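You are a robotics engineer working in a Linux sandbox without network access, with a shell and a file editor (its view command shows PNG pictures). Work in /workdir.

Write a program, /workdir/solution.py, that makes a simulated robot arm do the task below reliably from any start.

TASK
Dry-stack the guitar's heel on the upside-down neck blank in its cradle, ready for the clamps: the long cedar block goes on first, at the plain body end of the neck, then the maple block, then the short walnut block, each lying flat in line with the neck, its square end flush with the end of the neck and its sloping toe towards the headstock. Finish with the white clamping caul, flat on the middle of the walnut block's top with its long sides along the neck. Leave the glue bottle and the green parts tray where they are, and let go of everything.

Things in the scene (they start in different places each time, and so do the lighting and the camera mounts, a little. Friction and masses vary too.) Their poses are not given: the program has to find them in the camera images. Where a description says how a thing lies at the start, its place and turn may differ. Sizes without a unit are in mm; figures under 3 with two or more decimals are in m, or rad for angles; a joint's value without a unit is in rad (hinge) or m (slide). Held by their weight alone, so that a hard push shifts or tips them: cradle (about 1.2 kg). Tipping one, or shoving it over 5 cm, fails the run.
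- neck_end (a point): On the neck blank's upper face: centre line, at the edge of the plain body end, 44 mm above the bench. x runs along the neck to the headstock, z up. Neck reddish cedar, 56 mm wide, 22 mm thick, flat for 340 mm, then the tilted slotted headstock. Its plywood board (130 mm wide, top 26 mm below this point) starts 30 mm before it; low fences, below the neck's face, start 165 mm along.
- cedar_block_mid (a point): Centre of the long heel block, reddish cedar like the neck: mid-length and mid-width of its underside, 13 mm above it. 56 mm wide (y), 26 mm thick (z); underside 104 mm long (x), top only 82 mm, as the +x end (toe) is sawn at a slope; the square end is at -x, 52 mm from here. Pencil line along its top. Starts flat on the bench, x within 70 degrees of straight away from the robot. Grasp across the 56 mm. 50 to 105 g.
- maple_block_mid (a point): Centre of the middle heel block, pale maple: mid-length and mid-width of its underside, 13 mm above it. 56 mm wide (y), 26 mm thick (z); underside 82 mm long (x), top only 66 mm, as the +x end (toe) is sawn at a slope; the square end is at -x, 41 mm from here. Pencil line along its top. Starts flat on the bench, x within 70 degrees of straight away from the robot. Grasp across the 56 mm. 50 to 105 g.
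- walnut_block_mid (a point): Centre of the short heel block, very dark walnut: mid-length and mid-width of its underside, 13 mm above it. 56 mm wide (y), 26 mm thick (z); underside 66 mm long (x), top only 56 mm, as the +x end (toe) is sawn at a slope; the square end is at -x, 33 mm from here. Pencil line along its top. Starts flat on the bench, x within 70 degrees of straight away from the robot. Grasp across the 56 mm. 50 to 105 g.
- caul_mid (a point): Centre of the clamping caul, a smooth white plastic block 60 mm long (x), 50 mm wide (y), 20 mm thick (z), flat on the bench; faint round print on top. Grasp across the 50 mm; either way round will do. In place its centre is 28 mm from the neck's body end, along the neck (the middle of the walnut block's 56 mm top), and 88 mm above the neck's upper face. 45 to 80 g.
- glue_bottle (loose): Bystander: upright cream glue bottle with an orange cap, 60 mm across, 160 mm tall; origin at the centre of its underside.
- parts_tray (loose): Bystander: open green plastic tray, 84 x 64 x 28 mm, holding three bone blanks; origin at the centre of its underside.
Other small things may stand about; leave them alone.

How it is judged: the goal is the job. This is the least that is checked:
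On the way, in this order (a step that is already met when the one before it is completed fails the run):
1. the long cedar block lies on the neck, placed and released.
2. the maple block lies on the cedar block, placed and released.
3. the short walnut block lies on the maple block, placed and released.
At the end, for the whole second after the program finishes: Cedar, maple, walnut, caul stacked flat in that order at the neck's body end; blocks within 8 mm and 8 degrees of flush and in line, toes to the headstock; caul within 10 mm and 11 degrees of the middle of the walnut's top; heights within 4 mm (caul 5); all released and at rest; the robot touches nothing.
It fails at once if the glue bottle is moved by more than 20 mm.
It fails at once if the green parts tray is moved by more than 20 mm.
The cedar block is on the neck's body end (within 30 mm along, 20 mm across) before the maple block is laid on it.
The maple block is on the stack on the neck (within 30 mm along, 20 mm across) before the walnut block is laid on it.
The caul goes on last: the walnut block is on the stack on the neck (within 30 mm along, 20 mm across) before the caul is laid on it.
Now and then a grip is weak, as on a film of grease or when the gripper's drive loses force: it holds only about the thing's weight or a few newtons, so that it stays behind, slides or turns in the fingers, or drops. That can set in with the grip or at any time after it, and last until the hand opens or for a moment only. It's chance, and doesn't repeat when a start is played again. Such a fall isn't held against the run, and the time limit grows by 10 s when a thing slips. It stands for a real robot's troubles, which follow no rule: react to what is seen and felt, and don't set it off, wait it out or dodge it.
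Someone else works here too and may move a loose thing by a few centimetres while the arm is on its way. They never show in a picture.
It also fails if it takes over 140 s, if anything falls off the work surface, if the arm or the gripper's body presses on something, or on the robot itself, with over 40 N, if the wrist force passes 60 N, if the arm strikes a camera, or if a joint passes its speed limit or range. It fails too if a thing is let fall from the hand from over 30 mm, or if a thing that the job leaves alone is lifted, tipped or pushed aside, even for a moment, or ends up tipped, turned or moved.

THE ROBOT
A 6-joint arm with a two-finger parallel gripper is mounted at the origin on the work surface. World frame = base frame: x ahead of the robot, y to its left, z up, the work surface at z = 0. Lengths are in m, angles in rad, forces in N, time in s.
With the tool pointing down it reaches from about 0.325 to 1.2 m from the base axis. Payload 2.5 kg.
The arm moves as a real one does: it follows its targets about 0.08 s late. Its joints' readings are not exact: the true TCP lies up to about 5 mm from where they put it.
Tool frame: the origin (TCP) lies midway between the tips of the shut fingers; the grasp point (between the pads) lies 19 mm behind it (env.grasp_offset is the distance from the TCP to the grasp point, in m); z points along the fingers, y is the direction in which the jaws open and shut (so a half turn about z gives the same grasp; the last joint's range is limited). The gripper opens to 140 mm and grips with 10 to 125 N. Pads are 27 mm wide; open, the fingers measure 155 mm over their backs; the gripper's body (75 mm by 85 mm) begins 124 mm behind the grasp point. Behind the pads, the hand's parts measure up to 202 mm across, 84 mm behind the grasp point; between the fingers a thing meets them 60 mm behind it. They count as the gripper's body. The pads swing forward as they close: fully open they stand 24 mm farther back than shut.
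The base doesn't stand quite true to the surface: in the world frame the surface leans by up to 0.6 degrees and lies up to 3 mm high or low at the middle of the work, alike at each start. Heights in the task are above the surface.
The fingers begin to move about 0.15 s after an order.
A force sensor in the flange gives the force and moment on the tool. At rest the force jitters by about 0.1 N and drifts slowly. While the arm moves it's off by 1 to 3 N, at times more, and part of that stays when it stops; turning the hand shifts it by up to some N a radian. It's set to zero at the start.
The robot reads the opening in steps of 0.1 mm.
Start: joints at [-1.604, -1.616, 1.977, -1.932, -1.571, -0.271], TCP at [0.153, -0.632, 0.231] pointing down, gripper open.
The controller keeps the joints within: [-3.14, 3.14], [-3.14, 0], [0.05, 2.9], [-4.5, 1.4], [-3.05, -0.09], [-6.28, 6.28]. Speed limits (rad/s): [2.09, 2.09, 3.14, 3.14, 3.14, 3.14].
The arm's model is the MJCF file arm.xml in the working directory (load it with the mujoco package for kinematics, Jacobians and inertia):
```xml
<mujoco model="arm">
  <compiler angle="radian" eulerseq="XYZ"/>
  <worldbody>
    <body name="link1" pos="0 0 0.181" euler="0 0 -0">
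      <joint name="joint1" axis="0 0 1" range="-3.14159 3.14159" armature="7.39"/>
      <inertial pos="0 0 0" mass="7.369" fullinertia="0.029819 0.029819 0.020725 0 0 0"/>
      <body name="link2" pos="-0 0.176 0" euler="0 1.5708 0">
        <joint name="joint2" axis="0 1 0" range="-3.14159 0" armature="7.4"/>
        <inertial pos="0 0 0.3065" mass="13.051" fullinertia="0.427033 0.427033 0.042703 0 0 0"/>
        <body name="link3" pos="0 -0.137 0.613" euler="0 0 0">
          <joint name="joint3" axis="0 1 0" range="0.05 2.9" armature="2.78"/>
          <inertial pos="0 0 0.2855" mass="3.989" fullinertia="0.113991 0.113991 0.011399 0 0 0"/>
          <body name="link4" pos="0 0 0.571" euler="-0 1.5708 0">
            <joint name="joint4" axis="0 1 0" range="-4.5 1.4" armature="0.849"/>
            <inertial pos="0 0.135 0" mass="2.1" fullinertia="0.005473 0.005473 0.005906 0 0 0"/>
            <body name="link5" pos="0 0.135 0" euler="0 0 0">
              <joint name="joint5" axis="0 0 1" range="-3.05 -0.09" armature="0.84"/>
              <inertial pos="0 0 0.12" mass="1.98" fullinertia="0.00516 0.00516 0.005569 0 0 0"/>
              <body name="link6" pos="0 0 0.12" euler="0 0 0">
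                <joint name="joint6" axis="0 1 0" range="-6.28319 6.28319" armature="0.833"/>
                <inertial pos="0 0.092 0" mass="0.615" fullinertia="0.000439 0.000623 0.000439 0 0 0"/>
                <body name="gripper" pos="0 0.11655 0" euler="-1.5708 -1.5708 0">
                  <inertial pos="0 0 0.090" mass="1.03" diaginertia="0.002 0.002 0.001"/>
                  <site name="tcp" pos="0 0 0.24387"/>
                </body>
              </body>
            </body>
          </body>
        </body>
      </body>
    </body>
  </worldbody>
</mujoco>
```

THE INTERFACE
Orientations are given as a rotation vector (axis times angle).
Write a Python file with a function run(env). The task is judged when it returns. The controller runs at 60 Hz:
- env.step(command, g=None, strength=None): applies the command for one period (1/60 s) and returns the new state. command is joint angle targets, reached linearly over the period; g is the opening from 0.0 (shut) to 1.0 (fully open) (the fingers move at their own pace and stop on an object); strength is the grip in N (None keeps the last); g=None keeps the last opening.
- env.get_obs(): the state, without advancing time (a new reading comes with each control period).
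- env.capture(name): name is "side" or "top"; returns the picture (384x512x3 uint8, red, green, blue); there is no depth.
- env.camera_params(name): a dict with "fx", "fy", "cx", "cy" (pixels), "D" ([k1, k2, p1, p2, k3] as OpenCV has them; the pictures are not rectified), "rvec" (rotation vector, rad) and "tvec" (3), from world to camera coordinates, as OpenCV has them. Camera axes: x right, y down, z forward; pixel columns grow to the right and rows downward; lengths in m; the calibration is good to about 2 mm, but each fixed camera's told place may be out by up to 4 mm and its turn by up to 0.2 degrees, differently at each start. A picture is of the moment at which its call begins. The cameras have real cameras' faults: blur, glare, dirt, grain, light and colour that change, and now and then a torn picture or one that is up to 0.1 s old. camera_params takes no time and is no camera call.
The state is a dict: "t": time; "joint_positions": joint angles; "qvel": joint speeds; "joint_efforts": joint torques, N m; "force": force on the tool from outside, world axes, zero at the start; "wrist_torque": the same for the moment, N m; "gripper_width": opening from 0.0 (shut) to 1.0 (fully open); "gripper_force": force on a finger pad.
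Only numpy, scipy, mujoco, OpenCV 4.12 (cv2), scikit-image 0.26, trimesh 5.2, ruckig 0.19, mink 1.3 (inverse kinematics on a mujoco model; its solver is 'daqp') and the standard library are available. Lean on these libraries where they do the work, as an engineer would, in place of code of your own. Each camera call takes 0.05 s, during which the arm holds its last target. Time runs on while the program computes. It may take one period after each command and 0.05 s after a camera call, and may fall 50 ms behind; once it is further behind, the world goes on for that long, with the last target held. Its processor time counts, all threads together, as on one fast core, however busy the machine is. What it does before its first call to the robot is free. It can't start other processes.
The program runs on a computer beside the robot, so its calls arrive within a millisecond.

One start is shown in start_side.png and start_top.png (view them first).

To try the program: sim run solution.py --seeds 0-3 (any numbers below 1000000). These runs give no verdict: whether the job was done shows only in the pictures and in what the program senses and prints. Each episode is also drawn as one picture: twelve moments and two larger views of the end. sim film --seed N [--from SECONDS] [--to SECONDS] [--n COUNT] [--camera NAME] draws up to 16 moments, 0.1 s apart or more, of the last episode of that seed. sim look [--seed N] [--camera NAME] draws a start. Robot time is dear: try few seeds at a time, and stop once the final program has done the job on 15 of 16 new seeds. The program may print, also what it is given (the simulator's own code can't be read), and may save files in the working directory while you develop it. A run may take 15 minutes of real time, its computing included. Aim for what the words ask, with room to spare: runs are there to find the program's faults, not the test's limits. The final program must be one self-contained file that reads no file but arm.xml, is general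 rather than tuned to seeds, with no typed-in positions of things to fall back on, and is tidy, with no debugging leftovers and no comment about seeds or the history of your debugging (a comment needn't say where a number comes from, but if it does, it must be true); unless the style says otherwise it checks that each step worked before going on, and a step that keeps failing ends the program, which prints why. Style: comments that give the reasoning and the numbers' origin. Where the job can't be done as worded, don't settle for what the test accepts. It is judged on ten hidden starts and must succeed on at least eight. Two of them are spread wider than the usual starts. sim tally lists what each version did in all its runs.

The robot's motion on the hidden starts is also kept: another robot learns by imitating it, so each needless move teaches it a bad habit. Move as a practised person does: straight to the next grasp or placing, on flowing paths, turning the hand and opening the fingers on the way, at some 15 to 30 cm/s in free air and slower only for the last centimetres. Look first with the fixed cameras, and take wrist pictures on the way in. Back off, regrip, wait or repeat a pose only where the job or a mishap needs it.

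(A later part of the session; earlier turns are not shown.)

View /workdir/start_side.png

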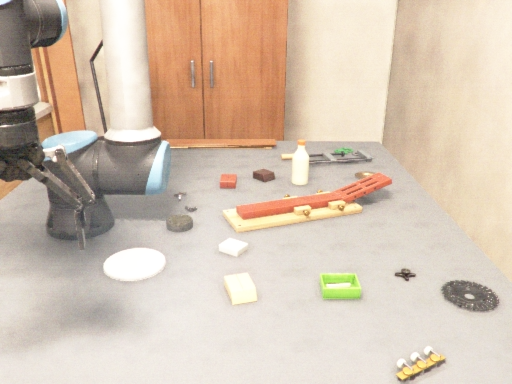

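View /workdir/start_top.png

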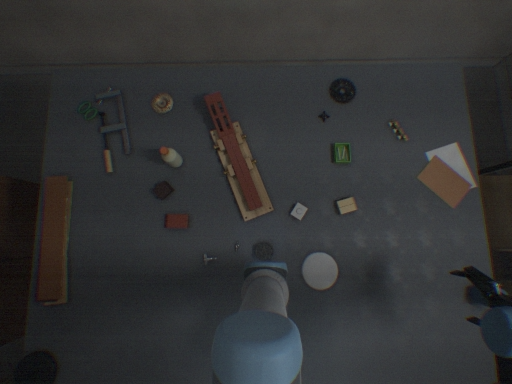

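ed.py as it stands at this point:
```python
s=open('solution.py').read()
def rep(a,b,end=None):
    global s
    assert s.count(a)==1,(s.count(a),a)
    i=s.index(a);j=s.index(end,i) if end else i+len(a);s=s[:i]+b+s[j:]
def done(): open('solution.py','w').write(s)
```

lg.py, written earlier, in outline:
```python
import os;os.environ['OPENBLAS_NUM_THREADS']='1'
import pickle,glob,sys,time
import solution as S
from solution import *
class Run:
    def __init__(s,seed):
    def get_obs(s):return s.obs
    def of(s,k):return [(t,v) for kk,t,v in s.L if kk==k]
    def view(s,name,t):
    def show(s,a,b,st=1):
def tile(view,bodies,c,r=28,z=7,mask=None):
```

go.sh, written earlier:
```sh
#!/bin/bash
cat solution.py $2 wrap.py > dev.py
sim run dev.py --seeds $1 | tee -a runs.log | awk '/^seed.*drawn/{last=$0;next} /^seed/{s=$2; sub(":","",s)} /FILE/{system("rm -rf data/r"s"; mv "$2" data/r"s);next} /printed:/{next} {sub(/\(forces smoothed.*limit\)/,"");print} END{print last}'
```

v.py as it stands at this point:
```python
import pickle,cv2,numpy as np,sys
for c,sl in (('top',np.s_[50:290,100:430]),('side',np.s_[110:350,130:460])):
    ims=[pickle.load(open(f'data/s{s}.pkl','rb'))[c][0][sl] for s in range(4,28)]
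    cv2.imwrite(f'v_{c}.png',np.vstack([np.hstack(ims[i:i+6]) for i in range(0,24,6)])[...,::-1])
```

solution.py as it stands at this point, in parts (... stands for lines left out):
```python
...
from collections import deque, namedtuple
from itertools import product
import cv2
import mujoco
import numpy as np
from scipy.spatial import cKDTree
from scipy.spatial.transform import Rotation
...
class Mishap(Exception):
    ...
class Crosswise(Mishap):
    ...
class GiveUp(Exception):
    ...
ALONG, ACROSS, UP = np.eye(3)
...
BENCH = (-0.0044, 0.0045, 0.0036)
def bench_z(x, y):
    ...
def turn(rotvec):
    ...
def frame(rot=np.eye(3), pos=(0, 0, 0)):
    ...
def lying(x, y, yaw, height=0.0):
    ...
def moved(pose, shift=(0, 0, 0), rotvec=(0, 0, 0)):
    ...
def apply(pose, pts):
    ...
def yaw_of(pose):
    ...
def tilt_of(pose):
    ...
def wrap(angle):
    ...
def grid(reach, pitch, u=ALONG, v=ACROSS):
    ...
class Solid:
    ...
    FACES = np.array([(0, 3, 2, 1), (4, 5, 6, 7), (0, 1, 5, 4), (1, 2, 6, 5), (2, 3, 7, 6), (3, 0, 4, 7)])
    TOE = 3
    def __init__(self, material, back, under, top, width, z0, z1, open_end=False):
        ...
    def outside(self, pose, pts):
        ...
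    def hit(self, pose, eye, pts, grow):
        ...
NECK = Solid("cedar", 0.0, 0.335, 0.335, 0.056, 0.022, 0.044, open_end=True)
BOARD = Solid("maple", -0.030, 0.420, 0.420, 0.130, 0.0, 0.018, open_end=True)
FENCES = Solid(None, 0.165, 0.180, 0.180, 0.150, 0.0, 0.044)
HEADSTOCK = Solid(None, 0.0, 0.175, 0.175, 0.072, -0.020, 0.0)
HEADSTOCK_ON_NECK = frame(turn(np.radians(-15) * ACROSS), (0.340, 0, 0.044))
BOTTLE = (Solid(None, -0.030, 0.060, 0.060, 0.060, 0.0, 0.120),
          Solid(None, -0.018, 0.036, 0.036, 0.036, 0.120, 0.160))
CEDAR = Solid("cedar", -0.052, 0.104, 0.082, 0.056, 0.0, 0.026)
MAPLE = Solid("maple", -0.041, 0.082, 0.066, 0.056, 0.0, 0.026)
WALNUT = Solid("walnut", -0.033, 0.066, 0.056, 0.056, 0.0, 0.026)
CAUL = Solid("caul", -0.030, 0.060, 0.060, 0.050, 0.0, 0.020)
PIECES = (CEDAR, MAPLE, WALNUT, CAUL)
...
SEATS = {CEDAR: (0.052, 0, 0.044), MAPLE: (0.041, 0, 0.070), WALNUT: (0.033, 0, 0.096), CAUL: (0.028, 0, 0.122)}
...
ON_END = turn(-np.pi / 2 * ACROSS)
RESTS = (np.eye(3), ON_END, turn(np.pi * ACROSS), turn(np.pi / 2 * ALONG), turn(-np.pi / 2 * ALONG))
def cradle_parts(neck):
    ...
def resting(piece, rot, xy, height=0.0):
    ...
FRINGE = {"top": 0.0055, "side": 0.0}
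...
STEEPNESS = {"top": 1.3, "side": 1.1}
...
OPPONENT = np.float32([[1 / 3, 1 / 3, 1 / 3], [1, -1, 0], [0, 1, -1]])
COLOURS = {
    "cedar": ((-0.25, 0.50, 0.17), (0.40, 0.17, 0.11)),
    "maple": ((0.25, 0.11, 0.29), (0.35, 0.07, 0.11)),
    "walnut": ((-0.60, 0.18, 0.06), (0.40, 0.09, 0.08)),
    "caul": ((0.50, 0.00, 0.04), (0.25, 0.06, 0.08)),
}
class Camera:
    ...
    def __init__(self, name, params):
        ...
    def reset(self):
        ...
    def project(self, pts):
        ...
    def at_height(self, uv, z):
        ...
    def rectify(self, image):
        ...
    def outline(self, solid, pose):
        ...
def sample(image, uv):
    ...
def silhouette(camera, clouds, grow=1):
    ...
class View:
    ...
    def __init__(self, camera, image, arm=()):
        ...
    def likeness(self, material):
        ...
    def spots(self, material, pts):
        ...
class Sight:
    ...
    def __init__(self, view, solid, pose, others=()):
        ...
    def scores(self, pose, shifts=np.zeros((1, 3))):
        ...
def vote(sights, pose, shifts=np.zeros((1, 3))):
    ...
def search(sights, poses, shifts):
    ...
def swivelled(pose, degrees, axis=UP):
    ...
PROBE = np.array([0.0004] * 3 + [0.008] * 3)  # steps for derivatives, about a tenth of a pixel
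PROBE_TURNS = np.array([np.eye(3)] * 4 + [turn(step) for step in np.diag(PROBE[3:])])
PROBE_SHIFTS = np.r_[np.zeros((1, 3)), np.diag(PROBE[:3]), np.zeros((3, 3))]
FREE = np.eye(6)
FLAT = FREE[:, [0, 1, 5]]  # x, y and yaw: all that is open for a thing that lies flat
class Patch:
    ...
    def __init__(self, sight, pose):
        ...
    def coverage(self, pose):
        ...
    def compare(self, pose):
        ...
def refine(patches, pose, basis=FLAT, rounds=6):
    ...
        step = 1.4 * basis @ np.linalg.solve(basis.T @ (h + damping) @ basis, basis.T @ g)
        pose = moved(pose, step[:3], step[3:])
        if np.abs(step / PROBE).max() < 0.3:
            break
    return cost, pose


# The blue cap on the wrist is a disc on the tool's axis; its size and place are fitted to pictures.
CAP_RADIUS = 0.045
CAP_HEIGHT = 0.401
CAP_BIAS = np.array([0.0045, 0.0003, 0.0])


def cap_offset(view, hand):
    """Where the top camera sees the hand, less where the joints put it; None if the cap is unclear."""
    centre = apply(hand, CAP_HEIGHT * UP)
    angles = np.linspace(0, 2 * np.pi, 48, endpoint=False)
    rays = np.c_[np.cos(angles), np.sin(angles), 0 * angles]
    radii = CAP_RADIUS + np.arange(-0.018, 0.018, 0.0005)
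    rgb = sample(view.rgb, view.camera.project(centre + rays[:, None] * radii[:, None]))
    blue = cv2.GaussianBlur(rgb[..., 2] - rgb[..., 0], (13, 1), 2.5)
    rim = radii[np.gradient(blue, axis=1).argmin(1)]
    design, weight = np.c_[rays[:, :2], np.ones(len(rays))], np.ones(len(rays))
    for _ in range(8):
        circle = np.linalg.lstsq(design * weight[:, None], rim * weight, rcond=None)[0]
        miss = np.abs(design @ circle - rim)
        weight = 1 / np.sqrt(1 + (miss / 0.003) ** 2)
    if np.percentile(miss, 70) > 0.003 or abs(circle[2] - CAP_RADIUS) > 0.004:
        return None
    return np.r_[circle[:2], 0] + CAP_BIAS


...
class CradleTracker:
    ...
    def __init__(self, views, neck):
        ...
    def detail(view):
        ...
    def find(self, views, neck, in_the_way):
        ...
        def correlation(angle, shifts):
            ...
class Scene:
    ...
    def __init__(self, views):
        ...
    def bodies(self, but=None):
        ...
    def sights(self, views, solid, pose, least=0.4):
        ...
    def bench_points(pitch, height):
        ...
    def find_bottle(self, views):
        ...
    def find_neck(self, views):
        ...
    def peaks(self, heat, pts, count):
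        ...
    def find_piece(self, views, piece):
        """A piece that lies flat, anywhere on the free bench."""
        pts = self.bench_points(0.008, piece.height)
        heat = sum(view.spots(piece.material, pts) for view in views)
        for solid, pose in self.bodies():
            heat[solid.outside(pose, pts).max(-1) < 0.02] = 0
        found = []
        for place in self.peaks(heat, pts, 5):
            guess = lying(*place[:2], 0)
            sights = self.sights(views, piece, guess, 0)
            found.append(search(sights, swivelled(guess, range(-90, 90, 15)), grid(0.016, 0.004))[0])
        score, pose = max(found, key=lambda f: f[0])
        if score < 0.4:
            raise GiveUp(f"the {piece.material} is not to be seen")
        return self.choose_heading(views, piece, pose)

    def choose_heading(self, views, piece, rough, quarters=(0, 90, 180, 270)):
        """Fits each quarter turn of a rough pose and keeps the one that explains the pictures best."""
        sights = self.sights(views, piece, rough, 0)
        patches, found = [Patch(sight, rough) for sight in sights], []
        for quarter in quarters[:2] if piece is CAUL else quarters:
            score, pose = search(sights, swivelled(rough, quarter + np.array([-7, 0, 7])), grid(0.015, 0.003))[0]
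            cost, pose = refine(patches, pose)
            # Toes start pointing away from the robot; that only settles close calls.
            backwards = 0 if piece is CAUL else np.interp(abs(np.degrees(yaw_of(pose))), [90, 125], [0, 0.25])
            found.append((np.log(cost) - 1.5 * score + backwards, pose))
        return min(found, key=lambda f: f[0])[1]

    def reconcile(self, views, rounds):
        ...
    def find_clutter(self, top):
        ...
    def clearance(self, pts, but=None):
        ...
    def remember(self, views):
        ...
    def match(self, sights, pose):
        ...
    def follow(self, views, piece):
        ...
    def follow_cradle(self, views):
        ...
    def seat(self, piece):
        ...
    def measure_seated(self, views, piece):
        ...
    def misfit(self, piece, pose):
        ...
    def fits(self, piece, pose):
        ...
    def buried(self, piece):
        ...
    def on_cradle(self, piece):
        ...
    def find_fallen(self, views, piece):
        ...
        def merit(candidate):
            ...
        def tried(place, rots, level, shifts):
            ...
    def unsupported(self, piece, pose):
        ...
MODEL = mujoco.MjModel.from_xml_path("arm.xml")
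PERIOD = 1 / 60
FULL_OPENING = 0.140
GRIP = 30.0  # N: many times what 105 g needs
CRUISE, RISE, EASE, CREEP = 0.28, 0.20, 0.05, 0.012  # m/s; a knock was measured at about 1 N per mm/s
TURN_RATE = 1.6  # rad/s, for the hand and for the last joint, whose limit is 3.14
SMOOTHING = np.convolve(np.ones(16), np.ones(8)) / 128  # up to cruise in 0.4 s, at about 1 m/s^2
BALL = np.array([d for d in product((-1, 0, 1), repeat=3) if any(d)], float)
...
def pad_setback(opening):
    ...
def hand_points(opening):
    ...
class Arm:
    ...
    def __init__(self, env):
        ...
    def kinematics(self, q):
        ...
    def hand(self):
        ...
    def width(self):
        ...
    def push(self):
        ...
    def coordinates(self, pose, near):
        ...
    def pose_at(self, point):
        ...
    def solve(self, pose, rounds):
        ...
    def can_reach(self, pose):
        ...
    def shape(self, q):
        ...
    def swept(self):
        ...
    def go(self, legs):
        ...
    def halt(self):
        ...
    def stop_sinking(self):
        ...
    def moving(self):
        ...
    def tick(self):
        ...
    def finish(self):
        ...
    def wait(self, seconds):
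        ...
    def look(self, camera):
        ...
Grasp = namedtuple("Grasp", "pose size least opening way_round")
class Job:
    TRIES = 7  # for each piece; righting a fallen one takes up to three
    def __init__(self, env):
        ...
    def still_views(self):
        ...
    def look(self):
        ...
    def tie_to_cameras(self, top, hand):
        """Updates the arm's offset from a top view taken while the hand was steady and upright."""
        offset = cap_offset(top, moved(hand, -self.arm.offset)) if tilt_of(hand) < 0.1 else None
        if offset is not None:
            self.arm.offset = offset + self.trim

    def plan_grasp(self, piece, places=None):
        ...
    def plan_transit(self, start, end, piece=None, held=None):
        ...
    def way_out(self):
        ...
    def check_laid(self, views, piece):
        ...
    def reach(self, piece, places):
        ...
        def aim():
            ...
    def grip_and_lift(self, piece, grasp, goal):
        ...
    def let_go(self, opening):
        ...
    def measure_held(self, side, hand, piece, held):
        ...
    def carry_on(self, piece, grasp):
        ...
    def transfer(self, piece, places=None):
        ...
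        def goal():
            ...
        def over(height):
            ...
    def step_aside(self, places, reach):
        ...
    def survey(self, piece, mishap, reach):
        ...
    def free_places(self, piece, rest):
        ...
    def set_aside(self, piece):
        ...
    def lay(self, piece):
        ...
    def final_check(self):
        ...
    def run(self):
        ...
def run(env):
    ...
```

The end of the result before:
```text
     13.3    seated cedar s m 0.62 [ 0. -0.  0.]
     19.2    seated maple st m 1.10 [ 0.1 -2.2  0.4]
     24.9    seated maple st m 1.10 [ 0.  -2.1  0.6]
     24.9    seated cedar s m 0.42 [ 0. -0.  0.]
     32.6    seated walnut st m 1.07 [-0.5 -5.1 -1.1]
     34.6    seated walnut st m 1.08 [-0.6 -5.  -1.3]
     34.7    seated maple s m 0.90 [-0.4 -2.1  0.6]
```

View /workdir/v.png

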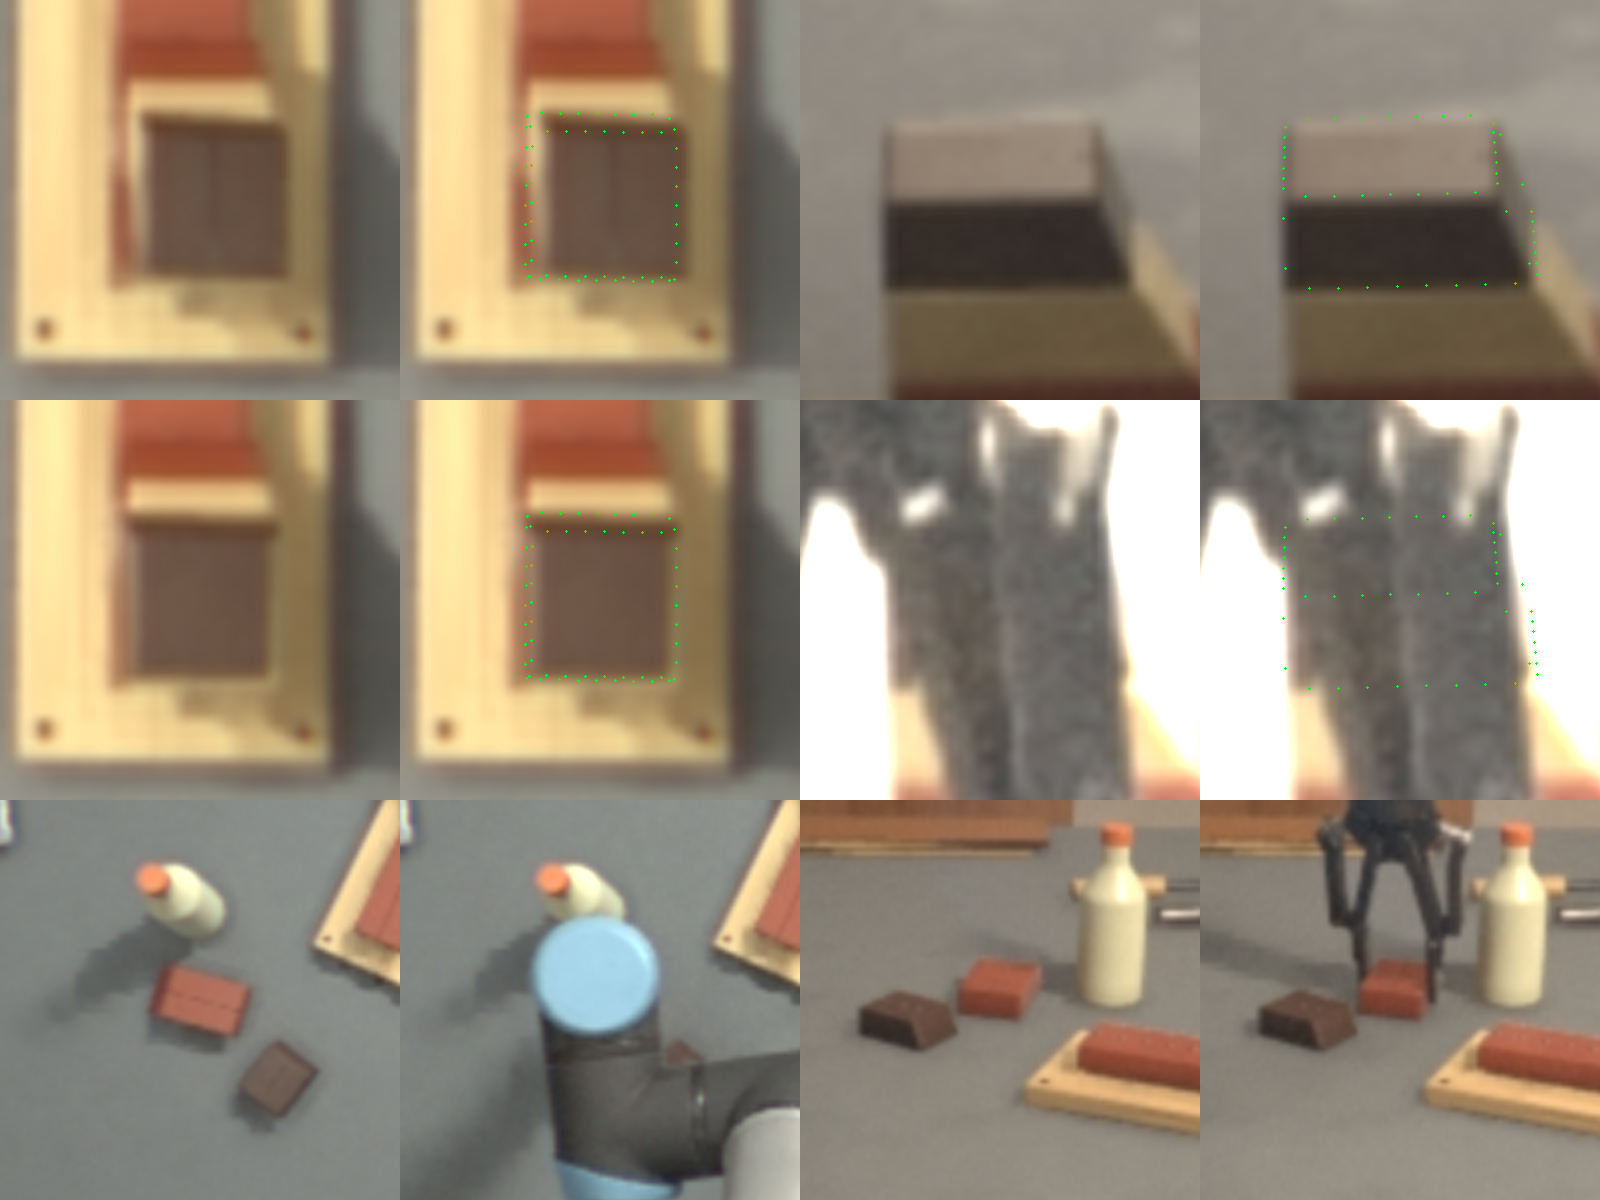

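```bash
cd /workdir; python - <<'E'
from ed import *
rep("view.camera.project(centre + rays[:, None] * radii[:, None]))","view.camera.project(centre + (rays @ hand[:3, :3].T)[:, None] * radii[:, None]))")
rep("    return np.r_[circle[:2], 0] + CAP_BIAS\n","""    shift, ray = hand[:3, :2] @ circle[:2], centre - view.camera.eye
    return shift - ray * shift[2] / ray[2] + CAP_BIAS  # the level shift that looks the same
""")
rep("# The blue cap on the wrist is","""# The blue cap on the wrist, taken as a disc on the tool's axis. Its height and the bias, which covers
# the cap's slant and the arm's own steady error, are fitted to 32 picks and placements seen by both
# cameras; 1.3 mm of sideways scatter remained.
""","CAP_RADIUS = ")
rep("""hand was steady and upright.\"\"\"""","""hand was steady.\"\"\"
        # The cap was calibrated upright, so a leaning one is only better than nothing.
        usable = tilt_of(hand) < (0.1 if self.arm.offset.any() else 0.6)""")
rep("if tilt_of(hand) < 0.1 else None","if usable else None")
done()
E
cat > fool.py <<'E'

_fo=Scene.follow;_F={}
def _follow(self,views,piece):
    if _F.get('s') is not self: _F.clear();_F['s']=self
    late=len(_S['j'].arm.route)<=2
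    if piece not in _F and (late or piece is MAPLE):
        _F[piece]=1;r=np.random.default_rng();true=self.poses[piece]
        if piece is WALNUT: return _fo(self,views,piece)
        self.poses[piece]=moved(true,.03*turn(r.uniform(0,7)*UP)[0],r.uniform(-.2,.2)*UP);ok=_fo(self,views,piece)
        print('FOOL',piece.material,ok,_S['si'],(self.poses[piece]-true)[:2,3]*1000,round(np.degrees(yaw_of(self.poses[piece])-yaw_of(true)),1));return ok
    return _fo(self,views,piece)
Scene.follow=_follow
_in=Scene.__init__
def _init(self,v):
    _in(self,v);self.poses[WALNUT]=self.choose_heading(v,WALNUT,self.poses[WALNUT],(90,270))
Scene.__init__=_init
E
./go.sh 28-30 fool.py
```

```text
seed 28: ran (38.31 s, 0.89 s of it while the program computed)
  peaks : {'wrist_N': 9.26, 'joint_speed': 0.68}
      1.0 start
    The cedar has been moved; following it.
    FOOL cedar True ts [0.3 1. ] -0.1
      stall 0.05 at 4.9
     10.0 held cedar [2.1 0. ] rot 0 m 0.75 off [2.2 3.6] tilt 15 F 30
    The maple has been moved; following it.
    FOOL maple True ts [ 0.1 -0. ] -0.0
      stall 0.05 at 12.6
     14.2    seated cedar st m 0.77 [-1.6 -1.8  1.2]
     17.2 held maple [0.1 0. ] rot 0 m 0.76 off [2.8 3.2] tilt 0 F 30
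     20.5    seated maple st m 1.00 [ 0.3 -1.9  0.6]
    At 21.1 s: the fingers closed to 62 mm, which is not the walnut's size.
     23.3    seated maple st m 1.00 [ 0.8 -1.8  0.7]
     23.3    seated cedar s m 0.47 [-1.6 -1.8  1.2]
      stall 0.10 at 23.0
     28.1 held walnut [0.5 0. ] rot 0 m 0.84 off [2.7 3.5] tilt 0 F 30
    The caul has been moved; following it.
    FOOL caul True s [-0.2  0.9] 0.2
     32.2    seated walnut st m 0.93 [ 0.2 -1.6  0.3]
     35.0 held caul [-1.4  0. ] rot 0 m 0.80 off [2.9 3.4] tilt 0 F 30
     37.0    seated cedar s m 0.39 [-1.6 -1.8  1.2]
     37.0    seated maple s m 0.98 [ 0.8 -1.8  0.7]
     37.0    seated walnut s m 0.95 [ 0.2 -1.6  0.3]
     37.0    seated caul s m 1.04 [-0.1  0.   0. ]
    The heel is stacked.
seed 29: ran (34.42 s, 0.82 s of it while the program computed)
  peaks : {'wrist_N': 11.41, 'joint_speed': 0.7}
      0.8 start
    The cedar has been moved; following it.
    FOOL cedar True s [-0.3  0.5] -0.5
      7.2 held cedar [0.6 0. ] rot 0 m 0.64 off [3.7 2.6] tilt 0 F 30
    The maple has been moved; following it.
    FOOL maple True ts [ 0.4 -0. ] 0.1
      stall 0.05 at 9.0
     10.6    seated cedar st m 0.85 [ 0.3 -1.3  0.6]
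     13.1 held maple [3. 0.] rot 0 m 0.75 off [3.7 2.7] tilt 0 F 30
     16.6    seated maple st m 0.90 [ 2.6 -1.9  2.5]
    At 17.3 s: the fingers closed to 62 mm, which is not the walnut's size.
     19.4    seated maple st m 0.94 [ 1.9 -1.6  2.8]
     19.4    seated cedar s m 0.30 [ 0.3 -1.3  0.6]
      stall 0.10 at 19.0
     24.1 held walnut [1. 0.] rot 0 m 0.83 off [3.2 2.2] tilt 0 F 30
    The caul has been moved; following it.
    FOOL caul True s [-0.  -1.4] 0.8
      stall 0.05 at 27.1
     28.2    seated walnut st m 1.10 [ 0.4 -2.7  1.2]
     31.1 held caul [0.2 0. ] rot 0 m 0.55 off [3.  2.1] tilt 0 F 30
     33.1    seated cedar s m 0.38 [ 0.3 -1.3  0.6]
     33.1    seated maple s m 0.94 [ 1.9 -1.6  2.8]
     33.1    seated walnut s m 1.15 [ 0.4 -2.7  1.2]
     33.1    seated caul s m 1.03 [ 0.5 -0.   0. ]
    The heel is stacked.
seed 30: ran (36.05 s, 0.9 s of it while the program computed)
  peaks : {'wrist_N': 9.57, 'joint_speed': 0.7}
      1.1 start
    The cedar has been moved; following it.
    FOOL cedar True s [-0.6  1.3] -3.3
      stall 0.05 at 5.5
     10.0 held cedar [2.7 0. ] rot 0 m 0.80 off [1.6 1.1] tilt 0 F 30
    The maple has been moved; following it.
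    FOOL maple True ts [-0.   0.6] 0.1
      stall 0.05 at 11.7
     13.0    seated cedar s m 0.61 [ 0.2 -0.  -0. ]
     15.1 held maple [0.5 0. ] rot 0 m 0.90 off [1.4 0.9] tilt 0 F 30
     18.6    seated maple st m 0.78 [ 0.2 -2.3 -0.3]
    At 19.2 s: the fingers closed to 62 mm, which is not the walnut's size.
     21.2    seated maple st m 1.05 [ 0.7 -2.2 -0.6]
     21.2    seated cedar s m 0.46 [ 0.2 -0.  -0. ]
      stall 0.05 at 20.9
     26.1 held walnut [-2.9  0. ] rot 0 m 0.89 off [1.3 1.3] tilt 0 F 30
    The caul has been moved; following it.
    FOOL caul True s [-1.1  6.9] 1.4
     30.0    seated walnut st m 1.32 [-0.4  0.3 -0.2]
     32.8 held caul [0.4 0. ] rot 0 m 1.47 off [1.2 1.2] tilt 0 F 30
     34.8    seated cedar s m 0.33 [ 0.2 -0.  -0. ]
     34.8    seated maple s m 1.08 [ 0.7 -2.2 -0.6]
     34.8    seated walnut s m 1.18 [-0.4  0.3 -0.2]
     34.8    seated caul s m 1.46 [-0.1  0.   0. ]
    The heel is stacked.
3 run
seed 30 drawn, picture: /workdir/pics/film_70_30.png
```

```bash
cd /workdir; sed -n '/^# -* the job/,$p' solution.py; awk 'length>120' solution.py; python -m pyflakes solution.py 2>&1 | head
```

```bash
cd /workdir; cat > a9.py <<'E'
from lg import *
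src=open('solution.py').read().replace("        if score < 0.4:\n","        DBG.append('%s %.2f/%.2f'%(piece.material,score,max([0]+[f[0] for f in found if np.linalg.norm((f[1]-pose)[:2,3])>.07])))\n        if score < 0.4:\n").replace("        return min(found, key=lambda f: f[0])[1]\n\n    def rec","        DBG.append('h%.2f'%np.diff(sorted(f[0] for f in found))[0])\n        return min(found, key=lambda f: f[0])[1]\n\n    def rec")
N={'DBG':[]};exec(src,N)
for s in range(28):
    d=pickle.load(open(f'data/s{s}.pkl','rb'));N['DBG'].clear()
    sc=N['Scene']([N['View'](N['Camera'](c,d[c+'_p']),np.median(d[c],0)) for c in ('top','side')]);print(s,*N['DBG'])
R=Run(15);st=R.of('step');t=np.array([a for a,_ in st]);P=np.array([R.arm.kinematics(v[2]['joint_positions'])[:3,3] for _,v in st])
v=np.linalg.norm(np.diff(P,axis=0),axis=1)/np.diff(t);im=np.full((400,1900,3),255,np.uint8)
for y,c in ((v,(255,0,0)),(P[1:,2],(0,0,255))): cv2.polylines(im,[np.int32(np.c_[t[1:]*60,380-y*1000])],False,c)
im[80::100,::5]=0;save([[im]])
E
python a9.py
```

View /workdir/v.png

```text
# --------------------------------------------------------------------------------------- the job

# The hand in the piece's frame; the size between the pads and the least reading that still means
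# "held"; the opening on the way in; and where the piece goes, relative to its nominal target.
Grasp = namedtuple("Grasp", "pose size least opening way_round")


class Job:
    TRIES = 7  # for each piece; righting a fallen one takes up to three

    def __init__(self, env):
        self.env, self.arm = env, Arm(env)
        self.cameras = [Camera(name, env.camera_params(name)) for name in ("top", "side")]
        self.scene = Scene(self.still_views())
        self.unchecked = None  # a piece that has been laid but not yet measured
        self.evidence = []  # the views since it was let go
        self.trim = np.zeros(3)  # sideways error learnt from a piece that had to be laid again

    def still_views(self):
        """The median of three pictures each, which is proof against a torn one and cuts the grain."""
        shots = [[self.env.capture(camera.name) for camera in self.cameras] for _ in range(3)]
        return [View(camera, np.maximum(np.minimum(a, b), np.minimum(np.maximum(a, b), c)), self.arm.swept())
                for camera, a, b, c in zip(self.cameras, *shots)]

    def look(self):
        return [self.arm.look(camera) for camera in self.cameras]

    def tie_to_cameras(self, top, hand):
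        """Updates the arm's offset from a top view taken while the hand was steady."""
        # The cap was calibrated upright, so a leaning one is only better than nothing.
        usable = tilt_of(hand) < (0.1 if self.arm.offset.any() else 0.6)
        offset = cap_offset(top, moved(hand, -self.arm.offset)) if usable else None
        if offset is not None:
            self.arm.offset = offset + self.trim

    def plan_grasp(self, piece, places=None):
        """The grasp with the most room and the least turning, or None. The piece goes to its seat, or
        to any one of some places on the bench.

        Upright across the width is the rule. Leaning the hand, gripping off the middle and opening
        less get it past close neighbours; steep leans and the other two axes are for fallen pieces."""
        pose, seat, options, clouds = self.scene.poses[piece], self.scene.seat(piece), [], []
        goals = places or ([seat, seat @ frame(turn(np.pi * UP))] if piece is CAUL else [seat])
        jaws = [(np.eye(3), piece.middle, piece.width, piece.width, 0)]
        if places:  # end to end, one pad meets the sloping toe, which makes that the last choice
            jaws += [(turn(np.pi / 2 * ALONG), piece.middle, piece.height, piece.height, 0),
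                     (turn(np.pi / 2 * UP), piece.middle * UP, piece.under, piece.top, 3)]
        leans = [turn(a * ACROSS) @ turn(flip * UP) for a in np.radians(range(-180, 180, 15)) for flip in (0, np.pi)]
        for goal, (axes, centre, size, least, effort), lean in product(goals, jaws, leans):
            rot = axes @ lean
            ends = [p[:3, :3] @ rot for p in (pose, goal)]
            if min(end[2, 2] for end in ends) < np.cos(np.radians(52)):
                continue
            turns = wrap(np.diff([self.arm.lead[3], *map(yaw_of, ends)]))
            if np.abs(self.arm.lead[3] + np.cumsum(turns)).max() > 4.5:  # the last joint's range, less the base's turn
                continue
            effort += 0.1 * np.abs(turns).sum() + 2 * sum(map(tilt_of, ends))
            # The fingertips go as deep as leaves their lowest corner 4 mm above the piece's lowest.
            depth = 0.02
            for p, end in zip((pose, goal), ends):
                below = -((piece.corners - centre) @ p[2, :3]).min()
                depth = min(depth, (below - 0.004 - np.abs(end[2, :2]) @ [0.0135, size / 2 + 0.02]) / end[2, 2])
            for shift, spare in product((0, -0.008, 0.008), (0.013, 0.010, 0.007)):
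                sideways = ALONG if size == piece.width else rot[:, 0]
                hand = frame(rot, centre + shift * sideways - (depth + pad_setback(size)) * rot[:, 2])
                grasp = Grasp(hand, size, least - 0.006, size + 2 * spare, np.linalg.inv(goals[0]) @ goal)
                options.append((effort + 40 * abs(shift) + ((0.013 - spare) / 0.004) ** 2, grasp, goal))
                clouds.append(apply(pose @ hand, hand_points(grasp.opening)[:, :, 1::2].reshape(-1, 3)))
        if options:
            gaps = self.scene.clearance(np.array(clouds), piece).min(1)
            for k in np.argsort([option[0] for option in options] + ((0.010 - gaps).clip(0) / 0.004) ** 2):
                _, grasp, goal = options[k]
                # The hand's outline is generous, so an overlap of 3 mm with it is at worst a graze.
                if gaps[k] > -0.003 and all(self.arm.can_reach(p @ grasp.pose) for p in (pose, goal)):
                    return grasp
        return None

    def plan_transit(self, start, end, piece=None, held=None):
        """Legs from `start` straight over to `end`, raised only as far as 15 mm of room demands."""
        arm = self.arm
        pts = hand_points(max(arm.opening, piece.width if piece else 0))[:, :, 1::2].reshape(-1, 3)
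        if held is not None:
            pts = np.r_[pts, apply(held, piece.corners), apply(held, piece.points[::6])]
        a = arm.coordinates(start, arm.lead)
        path = np.linspace(a, arm.coordinates(end, a), 16)
        # The arm can't reach inside 0.325 m, so a line that cuts closer bows outwards.
        radius = np.hypot(*path[:, :2].T)
        path[:, :2] *= np.maximum(1, min(0.36, radius[0], radius[-1]) / radius)[:, None]
        flat = np.array([apply(arm.pose_at(point * [1, 1, 0, 1, 1, 1]), pts) for point in path])
        ends = path[[0, -1], 2]
        for floor in np.arange(ends.min(), max(ends.min(), 0.2) + 0.001, 0.015):  # 0.2 m clears even the bottle
            path[:, 2] = np.linspace(*np.maximum(ends, floor), len(path))
            if self.scene.clearance((flat + path[:, None, 2:3] * UP)[1:-1], piece if held is not None else None).min() > 0.015:
                break
        return ([(arm.pose_at(path[0]), RISE)] + [(arm.pose_at(point), CRUISE) for point in path[1:]] + [(end, RISE)])

    def way_out(self):
        """Where the open hand is clear of the piece it last stood round, if it isn't clear already."""
        here = self.arm.pose_at(self.arm.lead)
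        tips = apply(here, np.array([(0, y, 0) for y in (-0.04, 0, 0.04)]))
        return here @ frame(pos=0.048 * UP) if self.scene.clearance(tips).min() < 0.015 else here

    def check_laid(self, views, piece):
        pose = self.scene.measure_seated(views, piece)
        if not self.scene.fits(piece, pose):
            return False
        self.scene.poses[piece] = pose
        return True

    def reach(self, piece, places):
        """Brings the open fingers round the piece, looking twice on the way in case things have moved."""
        arm, scene = self.arm, self.scene

        def aim():
            grasp = self.plan_grasp(piece, places)
            if grasp is None:
                raise Mishap(f"there is no longer room to grip the {piece.material}")
            at, arm.opening = scene.poses[piece] @ grasp.pose, grasp.opening
            tall = max(0.022, apply(np.linalg.inv(grasp.pose), piece.corners)[:, 2].max())
            above, near = (at @ frame(pos=(tall + gap) * UP) for gap in (0.03, 0.012))
            arm.go(self.plan_transit(self.way_out(), above) + [(near, 2 * EASE), (at, EASE)])
            return grasp, at

        grasp, at = aim()
        # At 0.22 m the top camera still sees past the wrist; the second look is the last that
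        # leaves time to change course.
        for distance in (0.22, 0.0):
            start = arm.obs["t"]
            while len(arm.route) > 2 and (np.linalg.norm((arm.hand() - at)[:2, 3]) > distance or arm.obs["t"] < start + 0.7):
                arm.tick()
            if distance and len(arm.route) <= 2:
                continue
            views = self.look()
            cradle_moved = scene.follow_cradle(views)
            self.evidence = views if cradle_moved else self.evidence + views
            if (not scene.on_cradle(piece) and scene.follow(views, piece)) or cradle_moved:
                grasp, at = aim()
        sights = scene.sights(views, piece, scene.poses[piece], 0.6)
        if sights and scene.match(sights, scene.poses[piece]) < 0.35:
            raise Mishap(f"the {piece.material} is no longer where it was")
        while arm.route or np.linalg.norm((arm.hand() - at)[:3, 3]) > 0.004:  # the fingers start 0.15 s late
            arm.tick()
            if arm.push() > 9:
                arm.halt()
                raise Mishap(f"a finger met something on its way down to the {piece.material}")
        if self.unchecked and not self.check_laid(self.evidence, self.unchecked):
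            raise Mishap(f"the {self.unchecked.material} is not clearly in place")
        self.unchecked, self.evidence = None, []
        return grasp

    def grip_and_lift(self, piece, grasp, goal):
        """Closes the fingers and sets off towards goal(); gives the piece's pose in the hand.

        A grip that is weak, or fades before the piece has left its place, is taken again on the spot."""
        arm, scene, at = self.arm, self.scene, self.arm.lead
        for _ in range(3):
            arm.opening = 0.0
            arm.wait(0.25)
            views = self.look()  # the arm has to stand for the fingers anyway
            if arm.obs["gripper_force"] < GRIP / 2:
                arm.wait(0.15)
            # A firm grip reads up to 2 mm under the true size; a piece taken end to end, 4 mm or more over.
            width = arm.width()
            if not grasp.least < width < grasp.size + 0.0035:
                self.let_go(grasp.opening)
                kind = Crosswise if piece in (WALNUT, CAUL) and 0 < width - piece.width < 0.011 else Mishap
                raise kind(f"the fingers closed to {1000 * width:.0f} mm, which is not the {piece.material}'s size")
            if arm.obs["gripper_force"] > GRIP / 2:
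                self.tie_to_cameras(views[0], arm.hand())
                scene.remember(views)
                scene.follow_cradle(views)
                # Closing has centred and squared the piece; along the pads it stays where it was seen.
                held, start = np.linalg.inv(grasp.pose), arm.hand()
                held[0, 3] = (np.linalg.inv(start) @ scene.poses[piece])[0, 3]
                above, near = (moved(goal() @ np.linalg.inv(held), gap * UP) for gap in (0.036, 0.010))
                arm.go(self.plan_transit(moved(start, 0.045 * UP), above, piece, held) + [(near, EASE)])
                while arm.obs["gripper_force"] > GRIP / 2:
                    arm.tick()
                    if arm.hand()[2, 3] > start[2, 3] + 0.005:
                        return held
                arm.halt()
                arm.go([(arm.pose_at(at), EASE)])
            print(f"The grip on the {piece.material} is weak; gripping again.")
            self.let_go(grasp.opening)
        raise Mishap(f"the grip on the {piece.material} stays weak")

    def let_go(self, opening):
        self.arm.opening = opening
        self.arm.wait(0.2)  # by then the pads are free, and the next move starts gently

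    def measure_held(self, side, hand, piece, held):
        """The piece's pose in the hand as the side camera sees it. The pads fix all but the slide
        along them and the turn between them."""
        pose = hand @ held
        sights = self.scene.sights([side], piece, pose, 0.3)
        if not sights:
            return held
        x, y, z = hand[:3, :3].T
        score, best = search(sights, [pose], grid(0.006, 0.002, x, z))[0]
        slides = np.c_[np.r_[x, 0, 0, 0], np.r_[z, 0, 0, 0]]
        if self.scene.match(sights, best) < 0.6:
            wide = search(sights, swivelled(pose, range(-48, 49, 8), y), grid(0.024, 0.003, x, z))[0][1]
            wide = refine([Patch(sights[0], wide)], wide, np.c_[slides, np.r_[0, 0, 0, y]])[1]
            if vote(sights, wide)[0] > score + 0.12 and self.scene.match(sights, wide) > 0.5:
                print(f"The {piece.material} has shifted in the fingers; allowing for it.")
                return np.linalg.inv(hand) @ wide
        along, _, up = (np.linalg.inv(hand) @ refine([Patch(sights[0], best)], best, slides)[1] - held)[:3, 3]
        # This half-hidden view is not much surer than the one on the bench, so a small difference is
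        # split. A late picture of the sinking hand shows the piece too high, so only a clear sag counts.
        return moved(held, [along - np.clip(0.3 * along, -0.001, 0.001), 0, up if up < -0.004 else 0])

    def carry_on(self, piece, grasp):
        """One period with the piece in the hand. If it is lost, the fingers run shut."""
        self.arm.tick()
        if self.arm.width() < grasp.least:
            self.arm.stop_sinking()  # or the fingertips would come down on it
            raise Mishap(f"the {piece.material} slipped out of the fingers")

    def transfer(self, piece, places=None):
        """Takes a piece to its seat, or to one of some places on the bench."""
        arm, scene = self.arm, self.scene

        def goal():
            return (places[0] if places else scene.seat(piece)) @ grasp.way_round

        def over(height):
            return moved(goal() @ np.linalg.inv(held), height * UP)

        grasp = self.reach(piece, places)
        held = self.grip_and_lift(piece, grasp, goal)
        while arm.route:
            self.carry_on(piece, grasp)
            if len(arm.route) == 1 and arm.push() > 9:  # it has slipped and hangs low
                arm.halt()
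                arm.go([(moved(arm.hand(), 0.012 * UP), EASE)])
                arm.finish()
        top = arm.look(self.cameras[0])
        self.tie_to_cameras(top, arm.hand())
        side = arm.look(self.cameras[1])
        before = arm.pose_at(arm.lead)
        held = self.measure_held(side, arm.hand(), piece, held)
        scene.follow_cradle([top, side])
        if np.abs(apply((over(0.010) - before) @ held, piece.corners)).max() > 0.006:
            arm.go([(over(0.012), 2 * EASE)])  # a large correction is finished in the air
            arm.finish()
        arm.go([(over(0.004), EASE), (over(-0.006), CREEP)])
        while arm.moving() and arm.push() < (1.8 if arm.hand()[2, 3] < over(0.003)[2, 3] else 6):
            self.carry_on(piece, grasp)
        arm.halt()
        scene.poses[piece] = goal()
        self.let_go(grasp.size + 0.026)
        if not places:
            self.unchecked, self.evidence = piece, [arm.look(self.cameras[1])]

    def step_aside(self, places, reach):
        """Takes the hand the shortest way to where the arm hides nothing within `reach` of the places."""
        arm, start = self.arm, self.way_out()
        pts = np.concatenate([place + grid(reach, reach / 3) for place in places])
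        pts, options = pts[np.hypot(*pts[:, :2].T) > 0.33], []
        for radius, bearing in product((0.45, 0.6), np.arange(-1.3, 1.31, 0.2)):
            pose = lying(radius * np.cos(bearing), radius * np.sin(bearing), yaw_of(start), 0.21)
            shape = arm.shape(arm.solve(pose, 10))
            hidden = [sample(silhouette(camera, shape, 3), camera.project(pts)).mean() for camera in self.cameras]
            options.append((np.dot(hidden, (10, 3)) + np.linalg.norm((pose - start)[:3, 3]), pose))
        arm.go([(start, RISE)] + self.plan_transit(moved(start, 0.03 * UP), min(options, key=lambda o: o[0])[1]))
        arm.finish()

    def survey(self, piece, mishap, reach):
        """After a mishap with a piece: gets out of the way and finds where everything is now."""
        arm, scene = self.arm, self.scene
        below_hand = arm.hand()[:3, 3] * [1, 1, 0]
        arm.opening = max(arm.opening, piece.width + 0.026)
        self.step_aside([below_hand, scene.poses[piece][:3, 3], scene.seat(MAPLE)[:3, 3]], reach)
        views = self.still_views()
        scene.follow_cradle(views)
        last_laid, self.unchecked = self.unchecked, None
        for other in reversed(PIECES):
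            if scene.fits(other, scene.poses[other]):
                pose = scene.measure_seated(views, other)
                if pose is not None:
                    scene.poses[other] = pose
                    across = scene.misfit(other, pose)[1]
                    if other is last_laid and 0.004 < abs(across) < 0.012:
                        self.trim += across * scene.poses[NECK][:3, 1]
                        arm.offset = arm.offset + across * scene.poses[NECK][:3, 1]
                if scene.buried(other) or scene.fits(other, pose):
                    continue
            elif other is piece and isinstance(mishap, Crosswise):
                scene.poses[piece] = scene.choose_heading(views, piece, scene.poses[piece], (90, 270))
            sights = scene.sights(views, other, scene.poses[other], 0 if other is piece else 0.4)
            if sights and scene.match(sights, scene.poses[other]) < (0.9 if other is piece else 0.75):
                scene.find_fallen(views, other)

    def free_places(self, piece, rest):
        """Poses on one face at the nearest roomy place on the bench, turned by quarter turns."""
        pts = self.scene.bench_points(0.03, 0.01).reshape(-1, 3)
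        radius = np.hypot(*pts[:, :2].T)
        pts = pts[(radius > 0.5) & (radius < 0.75) & (np.abs(pts[:, 1]) < np.minimum(0.5, 1.2 * pts[:, 0]))]
        room = self.scene.clearance(pts[:, None] + grid(0.06, 0.03), piece).clip(None, 0.03).min(1)
        # A leaning hand needs more room from the tall things.
        apart = sum(np.linalg.norm((pts - tall[:3, 3])[:, :2], axis=1).clip(None, 0.25)
                    for tall in (self.scene.bottle, self.scene.seat(MAPLE)))
        x, y, _ = pts[np.argmin(np.linalg.norm(pts - self.scene.poses[piece][:3, 3], axis=1) - 30 * room - 5 * apart)]
        # A piece on its end is gripped with the hand leaning over a broad face. That must not be
        # towards the base, where the arm would fold up.
        quarters = (1, 3) if rest is ON_END else range(4)
        return [resting(piece, turn((np.arctan2(y, x) + k * np.pi / 2) * UP) @ rest, (x, y)) for k in quarters]

    def set_aside(self, piece):
        """Puts a piece on the open bench, as near to right side up as one grip allows.

        One grip gives about a quarter turn, so from its back the way leads over its square end."""
        for rest in RESTS:
            places = self.free_places(piece, rest)
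            if self.plan_grasp(piece, places):
                print(f"Setting the {piece.material} down on the bench first.")
                return self.transfer(piece, places)
        raise GiveUp(f"the {piece.material} lies where the fingers cannot get at it")

    def lay(self, piece):
        """Takes a piece to its seat or one step towards that, after clearing the cradle of later ones."""
        for upper in reversed(PIECES[PIECES.index(piece) + 1:]):
            if self.scene.on_cradle(upper):
                self.set_aside(upper)
        if self.plan_grasp(piece):
            self.transfer(piece)
        else:
            self.set_aside(piece)

    def final_check(self):
        """Lifts the hand off the caul and measures the whole stack from the side."""
        self.arm.go([(moved(self.way_out(), 0.03 * UP), RISE)])
        self.arm.finish()
        views = self.still_views()
        for piece in PIECES:
            if not self.check_laid(views, piece):
                raise Mishap(f"the {piece.material} is not clearly in place")

    def run(self):
        """Lays the lowest piece that isn't at its seat, until there is none."""
        scene, tries = self.scene, dict.fromkeys(PIECES, 0)
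        piece, upset = PIECES[0], None
        while True:
            try:
                if upset:  # a piece tumbles 15 cm or so; if trouble persists, the look widens
                    self.survey(piece, upset, 0.15 if tries[piece] < 2 else 0.3)
                waiting = [p for p in PIECES if not scene.fits(p, scene.poses[p])]
                if not waiting:
                    if not upset:
                        self.final_check()
                    return
                piece, upset = waiting[0], None
                self.lay(piece)
            except Mishap as mishap:
                print(f"At {self.arm.obs['t']:.1f} s: {mishap}.")
                upset = mishap
            tries[piece] += 1
            if tries[piece] >= self.TRIES and (upset or not scene.fits(piece, scene.poses[piece])):
                raise GiveUp(f"the {piece.material} is not safely in place after {self.TRIES} tries")


def run(env):
    try:
        Job(env).run()
        print("The heel is stacked.")
    except GiveUp as reason:
        print(f"Stopped: {reason}.")
            if self.scene.clearance((flat + path[:, None, 2:3] * UP)[1:-1], piece if held is not None else None).min() > 0.015:
            while len(arm.route) > 2 and (np.linalg.norm((arm.hand() - at)[:2, 3]) > distance or arm.obs["t"] < start + 0.7):
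```

```text
0 cedar 0.84/0.33 h1.45 maple 1.03/0.47 h0.15 walnut 0.81/0.45 h0.00 caul 0.82/0.47 h0.84 h0.32
1 cedar 1.04/0.48 h1.43 maple 1.05/0.48 h0.69 walnut 1.08/0.29 h0.34 caul 0.93/0.45 h1.22 h0.35
2 cedar 0.70/0.33 h1.18 maple 0.95/0.48 h1.11 walnut 0.80/0.40 h0.56 caul 0.94/0.45 h1.19 h0.43
3 cedar 1.00/0.48 h1.08 maple 1.03/0.38 h0.76 walnut 0.98/0.47 h0.93 caul 0.92/0.57 h0.83 h1.17
4 cedar 1.04/0.39 h1.04 maple 0.92/0.50 h0.77 walnut 0.88/0.24 h0.49 caul 0.91/0.33 h0.82 h0.50
5 cedar 0.98/0.33 h1.71 maple 0.80/0.46 h0.63 walnut 0.87/0.50 h0.40 caul 0.91/0.40 h1.33 h0.49
6 cedar 0.92/0.38 h0.98 maple 0.88/0.50 h0.71 walnut 0.77/0.31 h0.51 caul 0.90/0.38 h0.88 h0.82
7 cedar 1.09/0.46 h1.22 maple 1.05/0.43 h1.03 walnut 0.89/0.54 h0.57 caul 1.00/0.43 h1.40 h0.70
8 cedar 0.94/0.39 h1.20 maple 1.01/0.49 h0.73 walnut 1.02/0.40 h0.61 caul 0.84/0.37 h1.03 h0.81
9 cedar 0.80/0.33 h1.53 maple 0.64/0.40 h0.49 walnut 0.63/0.44 h0.43 caul 0.78/0.32 h0.90 h0.44
10 cedar 0.85/0.39 h1.16 maple 0.97/0.50 h0.53 walnut 0.78/0.28 h0.35 caul 0.98/0.38 h1.03 h0.74
11 cedar 0.58/0.32 h0.34 maple 0.91/0.41 h0.50 walnut 0.79/0.43 h0.54 caul 0.74/0.28 h1.09 h0.57
12 cedar 1.01/0.35 h0.63 maple 1.09/0.55 h0.60 walnut 1.06/0.41 h0.30 caul 0.97/0.39 h1.16 h0.32
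13 cedar 0.75/0.35 h0.90 maple 0.94/0.48 h1.39 walnut 0.71/0.34 h0.59 caul 0.97/0.44 h1.32 h0.53
14 cedar 0.94/0.27 h1.34 maple 0.78/0.45 h0.66 walnut 0.90/0.29 h0.38 caul 0.94/0.35 h0.84 h0.48
15 cedar 1.04/0.39 h0.91 maple 0.99/0.54 h0.72 walnut 0.78/0.25 h0.38 caul 1.09/0.40 h1.09 h0.68
16 cedar 0.88/0.49 h1.74 maple 1.06/0.45 h0.64 walnut 1.07/0.50 h0.42 caul 1.03/0.40 h1.36 h0.53
17 cedar 0.91/0.21 h1.51 maple 0.90/0.40 h0.81 walnut 0.91/0.46 h0.75 caul 0.88/0.45 h1.44 h0.68
18 cedar 0.89/0.30 h1.56 maple 0.78/0.53 h0.91 walnut 0.92/0.25 h0.94 caul 0.81/0.51 h0.77 h0.93
19 cedar 1.06/0.26 h0.84 maple 0.93/0.52 h0.57 walnut 0.88/0.49 h0.35 caul 1.01/0.41 h0.90 h0.55
20 cedar 0.85/0.30 h1.02 maple 0.95/0.47 h0.39 walnut 0.97/0.37 h0.48 caul 1.01/0.43 h1.04 h0.52
21 cedar 0.98/0.21 h0.69 maple 0.97/0.37 h1.17 walnut 0.98/0.43 h0.35 caul 1.01/0.42 h1.32 h0.43
22 cedar 0.99/0.53 h1.00 maple 0.97/0.39 h0.40 walnut 0.94/0.47 h0.62 caul 0.93/0.40 h1.00 h0.81
23 cedar 0.96/0.50 h1.07 maple 0.93/0.49 h0.53 walnut 0.89/0.49 h1.03 caul 0.98/0.41 h0.76 h0.82
24 cedar 0.73/0.45 h0.73 maple 0.97/0.46 h0.56 walnut 0.81/0.47 h0.37 caul 1.00/0.48 h1.05 h0.53
25 cedar 0.99/0.39 h1.20 maple 1.04/0.48 h0.90 walnut 0.84/0.46 h0.31 caul 0.89/0.43 h0.76 h0.40
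26 cedar 0.82/0.20 h0.65 maple 0.83/0.51 h0.67 walnut 1.03/0.39 h0.38 caul 0.86/0.32 h1.04 h0.36
27 cedar 0.90/0.52 h0.79 maple 1.12/0.47 h0.46 walnut 0.90/0.35 h0.45 caul 1.00/0.39 h1.17 h0.67
```

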